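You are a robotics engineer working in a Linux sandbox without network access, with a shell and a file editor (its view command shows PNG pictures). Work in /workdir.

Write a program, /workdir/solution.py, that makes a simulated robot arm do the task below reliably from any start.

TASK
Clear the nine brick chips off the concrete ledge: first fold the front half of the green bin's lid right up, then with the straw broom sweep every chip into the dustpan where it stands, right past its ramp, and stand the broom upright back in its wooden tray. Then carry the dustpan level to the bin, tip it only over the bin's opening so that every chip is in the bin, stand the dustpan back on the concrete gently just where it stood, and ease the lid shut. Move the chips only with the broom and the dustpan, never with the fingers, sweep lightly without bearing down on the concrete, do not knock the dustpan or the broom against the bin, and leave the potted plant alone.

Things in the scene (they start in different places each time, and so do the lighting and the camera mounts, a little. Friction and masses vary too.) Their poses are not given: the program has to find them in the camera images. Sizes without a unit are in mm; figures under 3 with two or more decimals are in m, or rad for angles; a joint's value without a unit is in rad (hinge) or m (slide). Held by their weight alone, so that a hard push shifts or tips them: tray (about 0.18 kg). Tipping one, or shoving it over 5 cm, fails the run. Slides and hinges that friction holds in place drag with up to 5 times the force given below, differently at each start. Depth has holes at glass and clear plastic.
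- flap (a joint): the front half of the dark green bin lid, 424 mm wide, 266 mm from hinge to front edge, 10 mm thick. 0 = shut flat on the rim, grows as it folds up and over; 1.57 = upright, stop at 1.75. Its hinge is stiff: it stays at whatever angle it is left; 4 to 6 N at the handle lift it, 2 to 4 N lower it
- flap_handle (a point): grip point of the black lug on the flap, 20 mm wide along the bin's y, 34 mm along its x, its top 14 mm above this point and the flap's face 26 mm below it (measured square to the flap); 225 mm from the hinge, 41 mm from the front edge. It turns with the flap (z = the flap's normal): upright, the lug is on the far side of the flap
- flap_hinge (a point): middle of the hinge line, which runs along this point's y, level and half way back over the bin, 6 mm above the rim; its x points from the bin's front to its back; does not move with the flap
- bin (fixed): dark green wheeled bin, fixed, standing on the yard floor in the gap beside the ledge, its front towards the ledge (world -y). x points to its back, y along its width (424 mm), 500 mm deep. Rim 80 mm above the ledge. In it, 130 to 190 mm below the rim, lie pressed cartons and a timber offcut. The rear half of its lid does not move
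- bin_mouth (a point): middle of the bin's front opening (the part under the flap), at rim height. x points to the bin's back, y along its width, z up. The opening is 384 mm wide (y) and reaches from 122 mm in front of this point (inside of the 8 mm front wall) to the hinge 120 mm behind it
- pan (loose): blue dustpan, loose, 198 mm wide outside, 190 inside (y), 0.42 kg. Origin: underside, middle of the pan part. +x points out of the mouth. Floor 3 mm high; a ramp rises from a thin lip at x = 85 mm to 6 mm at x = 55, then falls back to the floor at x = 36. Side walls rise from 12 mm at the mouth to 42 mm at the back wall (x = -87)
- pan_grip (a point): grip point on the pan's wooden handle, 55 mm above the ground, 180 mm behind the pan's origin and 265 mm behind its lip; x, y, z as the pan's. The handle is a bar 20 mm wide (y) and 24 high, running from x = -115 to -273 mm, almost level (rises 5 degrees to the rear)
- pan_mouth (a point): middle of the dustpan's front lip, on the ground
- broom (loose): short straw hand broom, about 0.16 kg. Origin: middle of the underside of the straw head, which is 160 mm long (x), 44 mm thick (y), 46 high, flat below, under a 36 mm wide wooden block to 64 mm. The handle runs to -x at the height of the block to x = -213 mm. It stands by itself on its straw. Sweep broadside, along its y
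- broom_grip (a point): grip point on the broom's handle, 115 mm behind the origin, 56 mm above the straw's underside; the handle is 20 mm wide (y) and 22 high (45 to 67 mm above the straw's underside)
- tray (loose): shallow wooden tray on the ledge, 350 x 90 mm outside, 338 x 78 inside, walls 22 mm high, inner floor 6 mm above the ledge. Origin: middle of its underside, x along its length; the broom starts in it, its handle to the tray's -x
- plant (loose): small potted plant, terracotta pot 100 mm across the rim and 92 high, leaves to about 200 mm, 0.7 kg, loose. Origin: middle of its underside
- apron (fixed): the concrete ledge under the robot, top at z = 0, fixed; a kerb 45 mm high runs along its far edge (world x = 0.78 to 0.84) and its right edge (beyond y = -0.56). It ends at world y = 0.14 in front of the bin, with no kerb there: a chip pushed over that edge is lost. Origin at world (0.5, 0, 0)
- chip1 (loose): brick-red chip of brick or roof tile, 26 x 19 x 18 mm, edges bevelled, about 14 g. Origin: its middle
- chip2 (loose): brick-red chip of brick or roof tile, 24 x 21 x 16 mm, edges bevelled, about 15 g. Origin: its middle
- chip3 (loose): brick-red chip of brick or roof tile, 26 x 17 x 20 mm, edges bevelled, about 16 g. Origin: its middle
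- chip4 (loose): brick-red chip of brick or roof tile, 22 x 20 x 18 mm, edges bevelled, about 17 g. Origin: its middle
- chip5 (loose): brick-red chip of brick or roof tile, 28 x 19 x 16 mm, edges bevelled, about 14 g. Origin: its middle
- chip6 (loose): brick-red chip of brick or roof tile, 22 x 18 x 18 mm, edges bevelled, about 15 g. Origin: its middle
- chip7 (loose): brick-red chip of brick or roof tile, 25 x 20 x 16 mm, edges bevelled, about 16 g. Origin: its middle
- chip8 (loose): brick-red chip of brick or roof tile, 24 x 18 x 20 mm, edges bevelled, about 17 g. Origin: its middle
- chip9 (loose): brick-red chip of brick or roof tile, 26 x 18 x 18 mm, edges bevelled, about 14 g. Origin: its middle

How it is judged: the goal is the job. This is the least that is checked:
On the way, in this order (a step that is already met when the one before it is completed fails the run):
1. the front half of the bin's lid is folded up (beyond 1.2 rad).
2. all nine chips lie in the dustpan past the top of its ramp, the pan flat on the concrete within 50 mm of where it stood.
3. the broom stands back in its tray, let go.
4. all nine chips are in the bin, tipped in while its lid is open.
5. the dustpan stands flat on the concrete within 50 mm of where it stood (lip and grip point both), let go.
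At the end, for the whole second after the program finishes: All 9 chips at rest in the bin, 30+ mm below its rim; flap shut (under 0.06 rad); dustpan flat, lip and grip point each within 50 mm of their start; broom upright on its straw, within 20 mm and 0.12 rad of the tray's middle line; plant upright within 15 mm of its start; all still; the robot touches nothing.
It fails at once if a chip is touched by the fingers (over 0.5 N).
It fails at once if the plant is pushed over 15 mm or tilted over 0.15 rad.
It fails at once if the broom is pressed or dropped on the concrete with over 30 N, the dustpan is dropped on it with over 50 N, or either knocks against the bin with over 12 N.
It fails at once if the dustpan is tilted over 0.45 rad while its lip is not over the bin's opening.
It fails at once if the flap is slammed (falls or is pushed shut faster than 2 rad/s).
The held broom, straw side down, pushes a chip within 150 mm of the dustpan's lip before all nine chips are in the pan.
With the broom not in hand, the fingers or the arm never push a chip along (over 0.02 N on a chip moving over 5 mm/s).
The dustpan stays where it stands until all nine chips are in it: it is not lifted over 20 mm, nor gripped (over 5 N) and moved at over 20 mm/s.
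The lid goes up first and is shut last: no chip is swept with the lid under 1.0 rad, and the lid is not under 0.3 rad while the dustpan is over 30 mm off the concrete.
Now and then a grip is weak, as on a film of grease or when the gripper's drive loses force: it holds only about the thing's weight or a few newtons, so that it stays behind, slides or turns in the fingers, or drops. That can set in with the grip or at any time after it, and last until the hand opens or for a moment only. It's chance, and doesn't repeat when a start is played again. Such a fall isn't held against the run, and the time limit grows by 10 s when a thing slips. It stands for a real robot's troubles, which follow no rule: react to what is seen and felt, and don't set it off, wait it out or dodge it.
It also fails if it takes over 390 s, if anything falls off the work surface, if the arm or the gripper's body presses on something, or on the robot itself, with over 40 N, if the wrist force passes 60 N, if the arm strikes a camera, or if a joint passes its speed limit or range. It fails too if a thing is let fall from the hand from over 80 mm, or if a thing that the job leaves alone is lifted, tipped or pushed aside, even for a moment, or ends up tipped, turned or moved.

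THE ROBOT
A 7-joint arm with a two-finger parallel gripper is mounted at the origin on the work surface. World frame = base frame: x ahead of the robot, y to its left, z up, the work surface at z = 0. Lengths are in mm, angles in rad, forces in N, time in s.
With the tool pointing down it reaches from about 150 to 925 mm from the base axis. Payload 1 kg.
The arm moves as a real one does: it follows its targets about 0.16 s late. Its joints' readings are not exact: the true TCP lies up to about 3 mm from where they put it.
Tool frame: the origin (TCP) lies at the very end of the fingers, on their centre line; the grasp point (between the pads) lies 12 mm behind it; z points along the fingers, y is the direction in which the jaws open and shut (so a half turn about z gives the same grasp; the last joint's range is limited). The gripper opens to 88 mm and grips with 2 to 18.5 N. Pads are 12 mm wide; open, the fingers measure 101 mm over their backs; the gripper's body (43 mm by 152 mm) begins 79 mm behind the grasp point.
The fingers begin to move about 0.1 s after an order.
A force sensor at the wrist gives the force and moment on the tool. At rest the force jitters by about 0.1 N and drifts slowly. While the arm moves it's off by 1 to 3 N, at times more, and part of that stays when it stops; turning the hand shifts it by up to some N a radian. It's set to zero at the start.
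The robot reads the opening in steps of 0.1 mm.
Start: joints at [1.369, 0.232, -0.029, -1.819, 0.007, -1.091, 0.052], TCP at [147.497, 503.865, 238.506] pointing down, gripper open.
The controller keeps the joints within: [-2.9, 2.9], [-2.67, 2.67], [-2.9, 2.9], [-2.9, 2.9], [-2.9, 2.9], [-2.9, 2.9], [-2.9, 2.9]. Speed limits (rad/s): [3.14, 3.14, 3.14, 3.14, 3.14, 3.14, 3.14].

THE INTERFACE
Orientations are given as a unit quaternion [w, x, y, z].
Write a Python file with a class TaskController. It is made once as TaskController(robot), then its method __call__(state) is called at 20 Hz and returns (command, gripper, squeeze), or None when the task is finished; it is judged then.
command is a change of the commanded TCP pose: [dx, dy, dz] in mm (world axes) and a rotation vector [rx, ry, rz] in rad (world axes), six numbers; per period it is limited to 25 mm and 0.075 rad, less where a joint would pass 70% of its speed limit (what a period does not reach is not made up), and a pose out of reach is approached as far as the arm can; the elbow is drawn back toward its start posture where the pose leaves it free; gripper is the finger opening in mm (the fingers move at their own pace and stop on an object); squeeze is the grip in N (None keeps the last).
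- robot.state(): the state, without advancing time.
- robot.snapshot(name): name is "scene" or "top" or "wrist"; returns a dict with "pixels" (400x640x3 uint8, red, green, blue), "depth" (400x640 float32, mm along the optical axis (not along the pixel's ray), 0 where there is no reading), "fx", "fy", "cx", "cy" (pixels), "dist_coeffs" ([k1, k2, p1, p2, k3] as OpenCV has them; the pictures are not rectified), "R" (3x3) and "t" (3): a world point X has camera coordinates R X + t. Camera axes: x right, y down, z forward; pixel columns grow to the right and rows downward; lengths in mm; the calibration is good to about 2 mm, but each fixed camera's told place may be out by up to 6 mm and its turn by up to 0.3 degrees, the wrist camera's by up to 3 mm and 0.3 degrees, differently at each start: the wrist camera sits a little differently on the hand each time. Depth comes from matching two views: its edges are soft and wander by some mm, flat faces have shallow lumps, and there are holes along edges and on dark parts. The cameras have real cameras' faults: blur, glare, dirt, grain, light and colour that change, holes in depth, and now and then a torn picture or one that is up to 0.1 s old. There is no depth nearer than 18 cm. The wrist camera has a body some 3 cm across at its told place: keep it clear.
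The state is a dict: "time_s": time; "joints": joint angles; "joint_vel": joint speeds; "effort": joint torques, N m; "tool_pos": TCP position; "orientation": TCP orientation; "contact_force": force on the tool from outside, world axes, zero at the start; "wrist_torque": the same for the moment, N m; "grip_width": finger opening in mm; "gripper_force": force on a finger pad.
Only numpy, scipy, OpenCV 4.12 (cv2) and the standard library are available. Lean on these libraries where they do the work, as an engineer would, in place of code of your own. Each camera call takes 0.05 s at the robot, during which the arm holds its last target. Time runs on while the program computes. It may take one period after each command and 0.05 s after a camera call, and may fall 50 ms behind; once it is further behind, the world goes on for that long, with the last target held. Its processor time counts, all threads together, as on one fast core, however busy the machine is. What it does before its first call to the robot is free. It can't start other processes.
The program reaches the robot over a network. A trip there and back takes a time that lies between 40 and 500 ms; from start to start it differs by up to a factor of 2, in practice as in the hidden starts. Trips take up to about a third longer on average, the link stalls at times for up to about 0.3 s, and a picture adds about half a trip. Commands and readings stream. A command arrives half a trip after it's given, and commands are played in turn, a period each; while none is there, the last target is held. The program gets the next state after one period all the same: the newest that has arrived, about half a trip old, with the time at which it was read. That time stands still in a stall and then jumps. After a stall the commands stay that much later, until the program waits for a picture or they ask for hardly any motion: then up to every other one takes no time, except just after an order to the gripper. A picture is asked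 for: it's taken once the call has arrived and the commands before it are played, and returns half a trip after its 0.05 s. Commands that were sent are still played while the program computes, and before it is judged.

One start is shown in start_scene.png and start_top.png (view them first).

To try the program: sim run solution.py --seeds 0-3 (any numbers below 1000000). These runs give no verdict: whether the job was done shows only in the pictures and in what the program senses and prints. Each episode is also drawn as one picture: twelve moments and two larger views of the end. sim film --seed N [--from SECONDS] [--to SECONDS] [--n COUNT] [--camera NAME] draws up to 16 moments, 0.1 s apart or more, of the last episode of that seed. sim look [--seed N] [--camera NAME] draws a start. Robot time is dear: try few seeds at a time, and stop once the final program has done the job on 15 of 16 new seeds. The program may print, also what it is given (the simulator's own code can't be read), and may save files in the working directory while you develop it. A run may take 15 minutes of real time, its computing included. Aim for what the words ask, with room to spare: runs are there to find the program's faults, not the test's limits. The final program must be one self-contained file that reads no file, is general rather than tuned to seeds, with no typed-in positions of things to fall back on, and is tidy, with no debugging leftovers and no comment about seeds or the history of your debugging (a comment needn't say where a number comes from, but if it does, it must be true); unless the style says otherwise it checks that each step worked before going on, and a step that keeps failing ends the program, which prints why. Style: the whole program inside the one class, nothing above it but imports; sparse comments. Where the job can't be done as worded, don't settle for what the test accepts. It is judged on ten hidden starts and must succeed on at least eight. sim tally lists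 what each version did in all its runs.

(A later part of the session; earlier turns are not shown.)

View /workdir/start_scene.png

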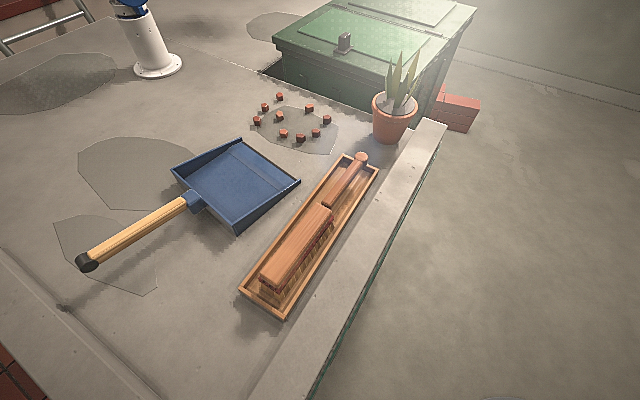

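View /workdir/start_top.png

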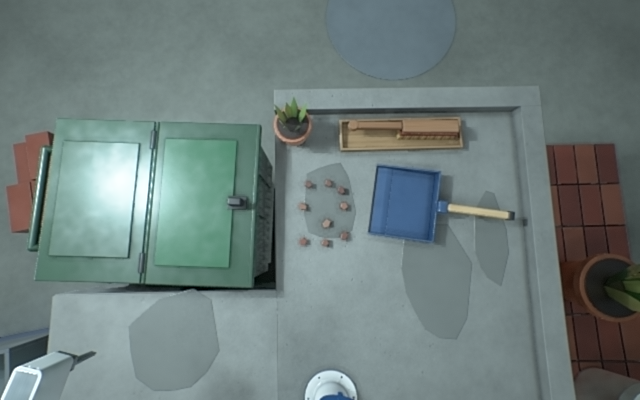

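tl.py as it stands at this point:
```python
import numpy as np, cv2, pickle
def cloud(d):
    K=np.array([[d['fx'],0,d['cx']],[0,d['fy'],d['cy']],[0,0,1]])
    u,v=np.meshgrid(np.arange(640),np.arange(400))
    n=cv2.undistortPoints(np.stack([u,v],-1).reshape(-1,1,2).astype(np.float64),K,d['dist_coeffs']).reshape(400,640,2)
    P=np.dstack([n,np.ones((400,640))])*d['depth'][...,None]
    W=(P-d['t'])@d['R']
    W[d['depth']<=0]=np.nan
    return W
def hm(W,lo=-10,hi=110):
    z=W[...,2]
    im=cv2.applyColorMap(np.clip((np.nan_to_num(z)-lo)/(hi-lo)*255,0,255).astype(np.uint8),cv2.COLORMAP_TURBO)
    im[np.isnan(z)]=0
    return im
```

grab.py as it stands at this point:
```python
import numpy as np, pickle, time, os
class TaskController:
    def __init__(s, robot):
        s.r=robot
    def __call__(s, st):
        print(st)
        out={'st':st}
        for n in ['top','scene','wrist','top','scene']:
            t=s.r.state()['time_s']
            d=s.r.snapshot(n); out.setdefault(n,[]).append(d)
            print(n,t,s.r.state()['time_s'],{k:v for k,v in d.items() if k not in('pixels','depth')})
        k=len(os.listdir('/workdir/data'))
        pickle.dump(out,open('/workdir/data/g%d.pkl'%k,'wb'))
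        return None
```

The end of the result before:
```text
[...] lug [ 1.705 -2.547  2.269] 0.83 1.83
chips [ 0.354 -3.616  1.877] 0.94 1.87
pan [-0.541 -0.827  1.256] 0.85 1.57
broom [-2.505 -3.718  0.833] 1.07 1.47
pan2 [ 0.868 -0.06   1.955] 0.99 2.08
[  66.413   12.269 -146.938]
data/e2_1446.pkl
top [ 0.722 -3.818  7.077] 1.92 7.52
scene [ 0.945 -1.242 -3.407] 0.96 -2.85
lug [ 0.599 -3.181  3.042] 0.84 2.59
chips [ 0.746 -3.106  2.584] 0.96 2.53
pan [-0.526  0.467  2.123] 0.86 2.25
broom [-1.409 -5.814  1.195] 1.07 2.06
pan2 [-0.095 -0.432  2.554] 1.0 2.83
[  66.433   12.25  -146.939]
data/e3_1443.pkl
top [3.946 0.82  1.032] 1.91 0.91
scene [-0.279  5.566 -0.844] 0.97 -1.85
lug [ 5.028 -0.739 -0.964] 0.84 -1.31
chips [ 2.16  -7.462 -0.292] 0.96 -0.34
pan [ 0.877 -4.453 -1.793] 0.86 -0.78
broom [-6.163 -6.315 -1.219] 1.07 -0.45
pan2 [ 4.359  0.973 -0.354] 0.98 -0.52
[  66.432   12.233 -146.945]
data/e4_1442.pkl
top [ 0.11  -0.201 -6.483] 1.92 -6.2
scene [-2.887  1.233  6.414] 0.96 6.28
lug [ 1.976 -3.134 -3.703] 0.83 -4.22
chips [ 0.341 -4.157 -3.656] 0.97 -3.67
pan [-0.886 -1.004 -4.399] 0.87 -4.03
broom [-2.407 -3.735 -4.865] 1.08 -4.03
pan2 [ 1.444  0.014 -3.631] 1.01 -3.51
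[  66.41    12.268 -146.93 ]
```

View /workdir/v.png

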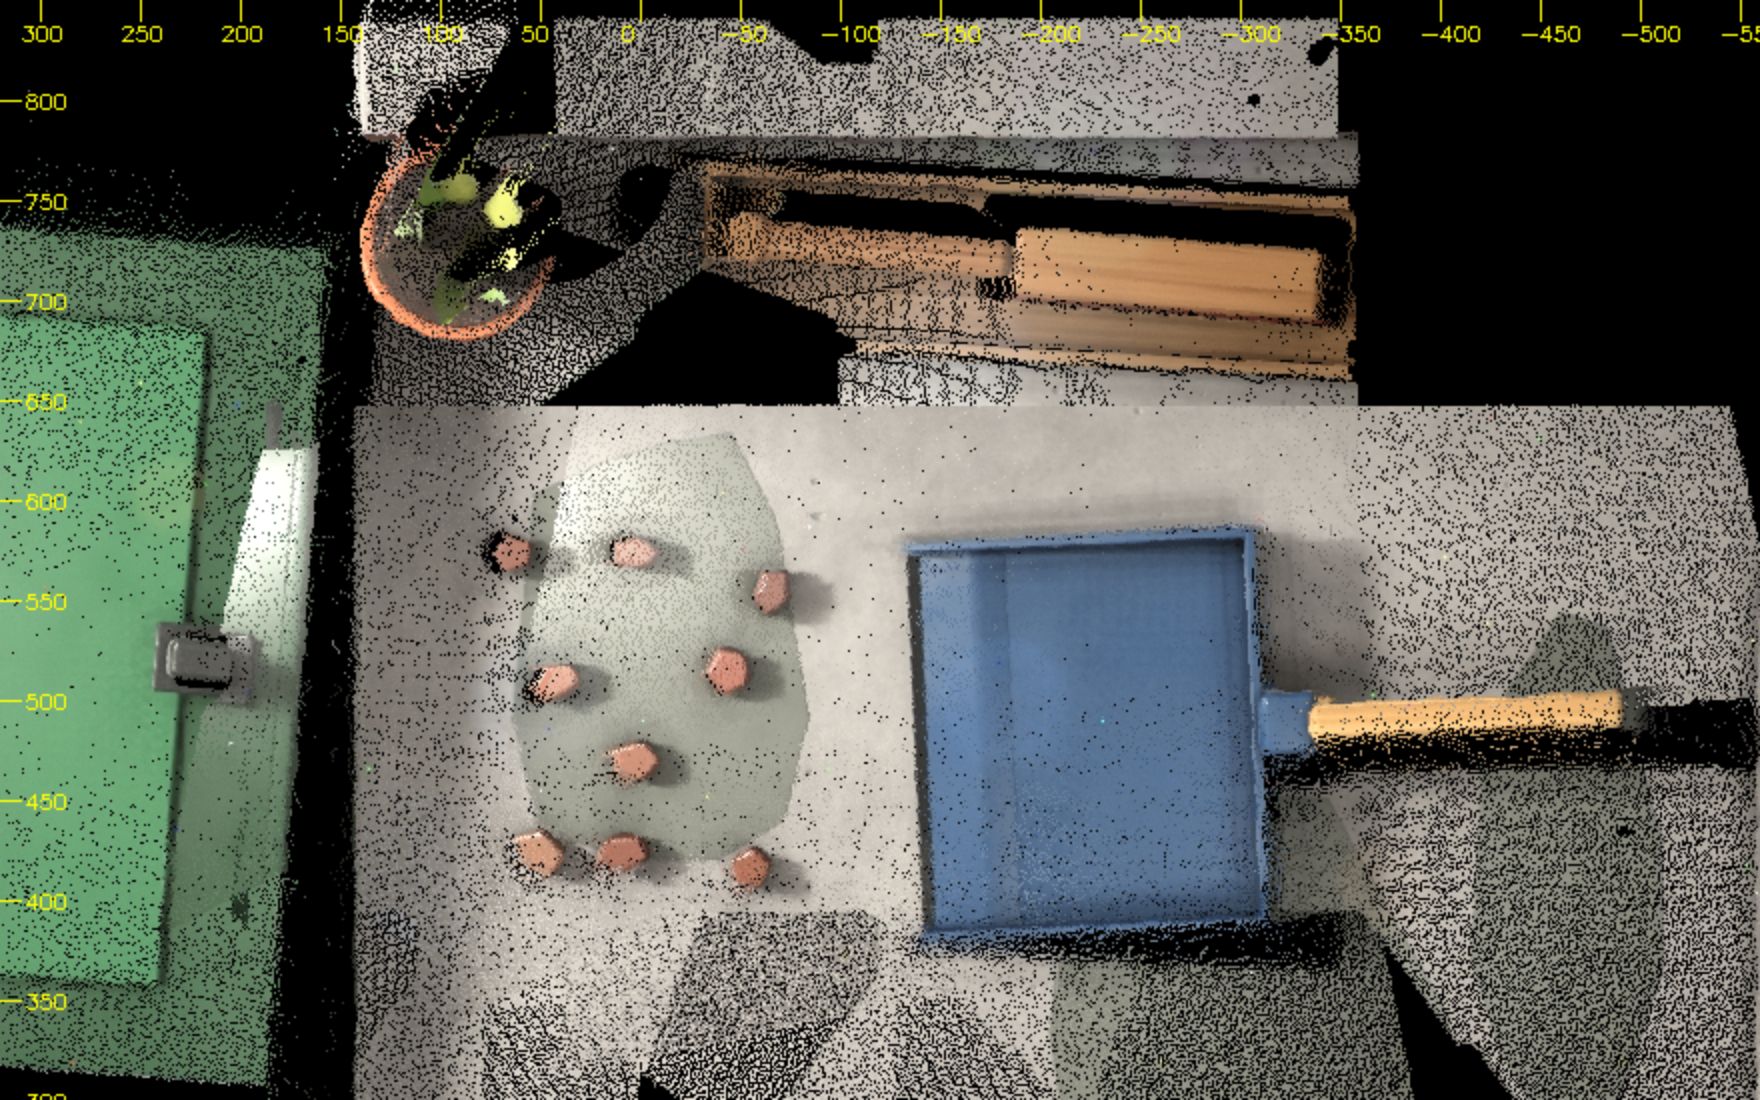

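```bash
cd /workdir; cat > a2.py <<'E'
from tl import *
import glob
from scipy.spatial.transform import Rotation as Ro
np.set_printoptions(precision=2,suppress=True,linewidth=150)
o=pickle.load(open(sorted(glob.glob('data/e*'))[0],'rb'))
L=o['log']
Q=np.array([l[0]['joints'] for l in L]);P=np.array([l[0]['tool_pos'] for l in L])
sg=(1,1,1,-1,1,-1,1)
R=Ro.identity(len(Q));Rs=[]
for i,a in enumerate('zyzyzyz'):
    R=R*Ro.from_euler(a,(sg[i]*Q[:,i])[:,None]);Rs.append(R)
A=np.concatenate([np.tile(np.array([[0],[0],[1.]]),(len(Q),1,1))]+[Rs[i].as_matrix()[:,:,c] for i,c in [(0,[0,1]),(1,[0,2]),(2,[0,1]),(3,[0,2]),(4,[0,1]),(5,[0,2]),(6,[0,1])]],2)
A=A.reshape(-1,A.shape[2])
x=np.linalg.lstsq(A,P.ravel(),rcond=None)[0];print(x[0],x[1:].reshape(-1,2),np.abs(A@x-P.ravel()).max())
for l in L[:110:3]: print(l[0]['time_s'],l[0]['tool_pos'],l[1],l[0]['contact_force'],l[0]['wrist_torque'])
E
python3 a2.py
cat > grab.py <<'E'
import numpy as np, pickle, time, os
class TaskController:
    def __init__(s, robot):
        s.r=robot
    def __call__(s, st):
        out={n:s.r.snapshot(n) for n in ('top','scene')}
        print(s.r.state()['time_s'])
        pickle.dump(out,open('/workdir/data/g_%d.pkl'%os.getpid(),'wb'))
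        return None
E
sim run grab.py --seeds 10-21 | grep -v -e peaks -e printed | paste - -
python3 -c "
from tl import *
import glob
a=[pickle.load(open(f,'rb'))['top']['pixels'][60:330,100:580,::-1] for f in sorted(glob.glob('data/g_*'))]
cv2.imwrite('v.png',np.vstack([np.hstack(a[i:i+4]) for i in (0,4,8)]))"
```

View /workdir/v.png

```text
229.76000000000042 [[ -0.    64.4 ]
 [  0.   520.72]
 [ -0.   -60.34]
 [ -0.   458.51]
 [  0.   -35.12]
 [ -0.   286.75]
 [  0.    -0.  ]] 1.7053025658242404e-12
0.0 [147.41 503.87 238.47] [147.41 503.87 238.47] [0. 0. 0.] [ 0.   -0.01  0.  ]
0.8167 [147.42 503.89 238.5 ] [149.97 501.66 238.85] [-0.11  0.18 -0.06] [ 0.01 -0.    0.  ]
0.975 [147.42 503.89 238.5 ] [157.28 495.36 239.92] [-0.03 -0.09 -0.2 ] [-0.   -0.01 -0.  ]
1.125 [147.66 503.81 238.87] [168.83 485.41 241.6 ] [ 0.05  0.14 -0.26] [ 0.01  0.01 -0.01]
1.2667 [151.41 501.34 240.07] [184.08 472.26 243.83] [0.1  0.58 0.47] [0.01 0.   0.01]
1.425 [161.19 492.53 240.92] [202.5  456.39 246.52] [ 1.39  0.87 -0.55] [0.01 0.02 0.01]
1.5583 [172.72 482.48 242.4 ] [223.57 438.23 249.6 ] [-0.4   0.5   0.13] [-0.    0.01  0.  ]
1.7333 [191.44 466.44 245.13] [246.75 418.25 252.99] [-0.06  0.77 -0.46] [0.01 0.   0.  ]
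1.8333 [202.89 456.59 246.82] [271.52 396.91 256.61] [-0.04  0.67  1.52] [0.   0.01 0.01]
2.0167 [228.09 434.94 250.51] [297.35 374.65 260.38] [-0.35  0.36 -0.52] [0.   0.01 0.01]
2.175 [252.82 413.69 254.15] [323.71 351.93 264.24] [ 1.74  1.92 -0.37] [0.01 0.01 0.01]
2.325 [277.76 392.15 257.78] [350.06 329.22 268.09] [0.59 0.41 0.63] [0.   0.01 0.  ]
2.475 [302.91 368.79 260.49] [375.89 306.96 271.86] [ 0.21  0.04 -0.58] [-0.  0. -0.]
2.625 [328.86 346.25 264.56] [400.66 285.61 275.48] [0.33 0.97 1.15] [-0.   -0.01  0.  ]
2.775 [353.92 324.56 269.19] [423.84 265.64 278.87] [-0.54  0.29  1.43] [-0.01  0.    0.  ]
2.9167 [377.84 303.87 272.75] [444.91 247.48 281.95] [-0.6  -0.39 -0.18] [-0.01 -0.01  0.01]
3.0667 [402.27 282.74 276.34] [463.33 231.6  284.64] [-0.67  0.02 -0.33] [ 0.   -0.    0.01]
3.2167 [425.09 262.98 279.69] [478.58 218.46 286.87] [ 0.99  0.62 -0.77] [ 0.   -0.01 -0.  ]
3.375 [446.83 244.12 282.89] [490.13 208.51 288.56] [-0.13 -0.12 -0.6 ] [-0.   -0.01 -0.  ]
3.5167 [463.83 229.19 285.39] [497.44 202.2  289.63] [-1.61  0.24  0.16] [ 0.01 -0.01 -0.01]
3.6667 [479.05 214.92 287.67] [500. 200. 290.] [-0.39  0.42 -0.71] [-0.01  0.   -0.01]
3.8083 [489.79 206.93 289.03] [500. 200. 290.] [ 0.23  0.18 -0.17] [-0.   -0.01  0.01]
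3.9667 [497.06 201.92 289.7 ] [500. 200. 290.] [ 0.12  0.41 -0.91] [-0.01 -0.02  0.  ]
4.1167 [499.43 200.27 289.88] [500. 200. 290.] [0.33 0.47 0.03] [-0.01 -0.   -0.01]
4.275 [500.12 200.39 289.53] [500. 200. 290.] [ 0.23  0.42 -0.32] [ 0.   -0.01  0.  ]
4.4167 [500.64 200.56 289.76] [500. 200. 290.] [0.19 0.24 0.02] [-0.01  0.    0.01]
5.0333 [500.04 199.94 290.07] [499.94 198.62 289.62] [ 0.08  0.25 -0.04] [-0.01 -0.    0.  ]
5.1667 [500.04 199.96 290.05] [499.63 191.77 287.75] [-0.02  0.32 -0.11] [-0.   -0.   -0.01]
5.3167 [500.07 199.72 289.95] [499.09 179.99 284.54] [-0.06  0.32  0.51] [0.   0.   0.01]
5.475 [499.81 196.23 288.83] [498.37 164.17 280.23] [ 0.05  0.28 -0.06] [ 0.01  0.   -0.  ]
5.625 [499.23 189.14 286.58] [497.51 145.22 275.06] [-0.43  0.93  0.1 ] [0.01 0.   0.  ]
5.7667 [498.82 178.04 283.64] [496.55 124.03 269.28] [ 0.01  0.82 -0.28] [ 0.   -0.01 -0.01]
5.925 [498.17 161.85 279.22] [495.52 101.49 263.13] [-0.81  1.03 -1.22] [-0.    0.    0.01]
6.075 [497.36 142.67 274.01] [494.48  78.51 256.87] [ 0.59 -1.01  1.42] [-0.01 -0.    0.01]
6.225 [496.45 121.33 268.21] [493.45  55.97 250.72] [-0.39  1.69  0.63] [0.01 0.01 0.01]
6.3667 [495.54 100.05 262.42] [492.49  34.78 244.94] [-0.82  0.5  -1.2 ] [-0.01  0.   -0.01]
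6.5167 [494.51  77.19 256.54] [491.63  15.83 239.77] [-0.48 -0.54  0.01] [ 0.   -0.01  0.  ]
seed 10: ran (2.73 s)	    1.2333
seed 11: ran (2.63 s)	    1.1
seed 12: ran (2.27 s)	    0.8083
seed 13: ran (2.57 s)	    1.0667
seed 14: ran (2.24 s)	    0.8083
seed 15: ran (2.15 s)	    0.7167
seed 16: ran (2.1 s)	    0.6833
seed 17: ran (2.33 s)	    0.8833
seed 18: ran (2.1 s)	    0.6917
seed 19: ran (2.22 s)	    0.75
seed 20: ran (2.28 s)	    0.8333
seed 21: ran (2.32 s)	    0.85
12 run
```

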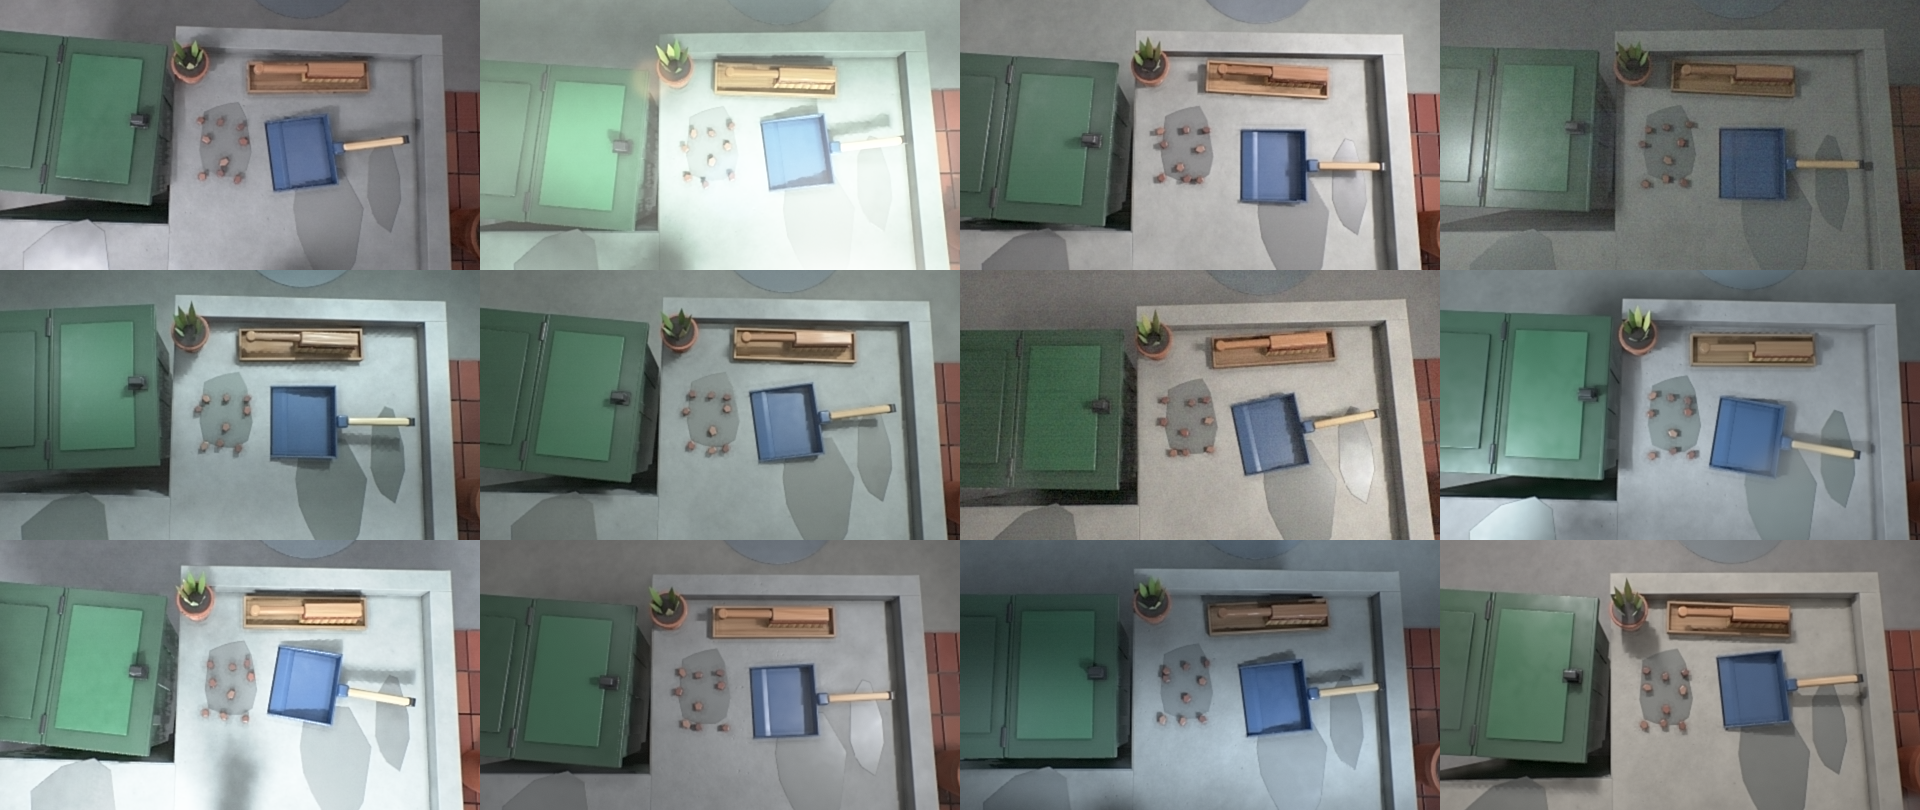

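```bash
cd /workdir; cat > a3.py <<'E'
from tl import *
import glob
def level(W):
    P=W.reshape(-1,3)[::7];P=P[np.isfinite(P[:,2])]
    P=P[(abs(P[:,2])<18)&(P[:,0]>200)&(P[:,0]<770)&(P[:,1]<130)&(P[:,1]>-540)]
    c=np.array([0,0,np.median(P[:,2])]);A=np.c_[P[:,:2],np.ones(len(P))]
    for t in (6,4,3):
        m=abs(A@c-P[:,2])<t;c=np.linalg.lstsq(A[m],P[m,2],rcond=None)[0]
    W[...,2]-=W[...,:2]@c[:2]+c[2];return W
rows=[]
for f in sorted(glob.glob('data/g_*'))[:8]+['data/g0.pkl']:
    o=pickle.load(open(f,'rb'));r=[]
    for n in ('top','scene'):
        d=o[n]; d=d[0] if isinstance(d,list) else d
        W=level(cloud(d));X=d['R']@np.array([500,-20,0])+d['t'];u=int(X[0]/X[2]*d['fx']+320);v=int(X[1]/X[2]*d['fy']+200)
        sl=np.s_[v-45:v+45,u-70:u+70]
        im=cv2.GaussianBlur(d['pixels'].astype(np.float32),(0,0),1)
        red=(im[...,0]-im[...,1])/(im[...,0]+im[...,1]+20);red-=np.median(red[sl])
        r+=[d['pixels'][sl][...,::-1],hm(W,-5,25)[sl],cv2.applyColorMap(np.clip((red[sl]+.05)/.3*255,0,255).astype(np.uint8),cv2.COLORMAP_TURBO)]
    rows.append(np.hstack(r))
cv2.imwrite('v.png',cv2.resize(np.vstack(rows),None,fx=2,fy=2,interpolation=cv2.INTER_NEAREST))
o=pickle.load(open(sorted(glob.glob('data/e*'))[2],'rb'))
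for k,roi in (('pan',(380,620,-560,-100)),('broom',(640,780,-380,0)),('lug',(480,560,150,330))):
    W=level(cloud(o[k])).reshape(-1,3);W=W[np.isfinite(W[:,2])]
    print(k)
    for y in range(roi[2],roi[3],10):
        m=(abs(W[:,1]-y)<2)&(W[:,0]>roi[0])&(W[:,0]<roi[1]);p=W[m]
        if len(p)>20:
            t=np.percentile(p[:,2],97);q=p[p[:,2]>t-6];print(y,round(t,1),np.percentile(q[:,0],[1,99]).round(0),end=' | ')
    print()
E
python3 a3.py
```

View /workdir/v.png

```text
pan
-560 40.8 [380. 433.] | -550 1.9 [383. 617.] | -540 1.6 [383. 618.] | -530 1.6 [383. 618.] | -520 1.6 [383. 618.] | -510 5.6 [382. 618.] | -500 75.5 [485. 506.] | -490 73.3 [485. 504.] | -480 73.4 [486. 503.] | -470 72.7 [486. 503.] | -460 71.8 [486. 503.] | -450 70.8 [485. 502.] | -440 69.8 [486. 501.] | -430 68.5 [484. 501.] | -420 67.7 [486. 501.] | -410 66.5 [485. 501.] | -400 66.0 [484. 501.] | -390 65.5 [482. 499.] | -380 64.2 [484. 500.] | -370 63.3 [481. 499.] | -360 62.3 [481. 498.] | -350 61.6 [482. 497.] | -340 60.6 [480. 498.] | -330 53.6 [473. 503.] | -320 54.2 [473. 502.] | -310 50.9 [474. 500.] | -300 21.5 [571. 586.] | -290 16.1 [581. 587.] | -280 9.6 [413. 588.] | -270 7.9 [397. 587.] | -260 25.6 [388. 584.] | -250 27.9 [384. 582.] | -240 26.0 [384. 582.] | -230 23.7 [382. 582.] | -220 22.7 [381. 582.] | -210 19.7 [381. 580.] | -200 18.4 [381. 581.] | -190 17.0 [380. 581.] | -180 14.4 [381. 581.] | -170 13.0 [381. 580.] | -160 11.1 [383. 580.] | -150 10.0 [381. 580.] | -140 5.0 [383. 618.] | -130 1.3 [383. 618.] | -120 0.9 [384. 618.] | -110 1.0 [397. 617.] | 
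broom
-360 0.2 [641. 779.] | -350 21.6 [663. 751.] | -340 67.8 [695. 723.] | -330 70.2 [692. 725.] | -320 70.2 [692. 726.] | -310 70.5 [692. 727.] | -300 70.4 [694. 727.] | -290 70.6 [695. 728.] | -280 70.4 [695. 729.] | -270 70.3 [698. 729.] | -260 70.3 [698. 730.] | -250 70.5 [699. 731.] | -240 70.4 [700. 732.] | -230 70.3 [699. 734.] | -220 70.6 [700. 734.] | -210 70.5 [701. 735.] | -200 70.6 [702. 735.] | -190 70.1 [703. 735.] | -180 73.4 [712. 730.] | -170 73.4 [713. 730.] | -160 73.4 [713. 731.] | -150 73.6 [714. 732.] | -140 73.4 [715. 733.] | -130 73.9 [715. 733.] | -120 73.0 [717. 734.] | -110 73.3 [717. 734.] | -100 73.9 [719. 736.] | -90 74.3 [720. 737.] | -80 74.2 [721. 738.] | -70 74.1 [721. 739.] | -60 75.0 [720. 743.] | -50 75.4 [720. 743.] | -40 70.5 [724. 740.] | -30 59.8 [731. 735.] | -20 18.8 [738. 738.] | -10 16.1 [721. 733.] | 
lug
170 91.4 [502. 560.] | 180 92.2 [481. 559.] | 190 92.2 [481. 559.] | 200 120.4 [511. 529.] | 210 131.7 [510. 528.] | 220 131.7 [511. 528.] | 230 131.3 [511. 529.] | 240 97.8 [481. 559.] | 250 97.3 [481. 559.] | 260 97.4 [481. 559.] | 270 97.3 [481. 559.] | 280 97.4 [481. 559.] | 290 97.4 [481. 559.] | 300 97.5 [480. 559.] | 310 97.3 [481. 559.] | 320 97.4 [481. 559.] |
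```

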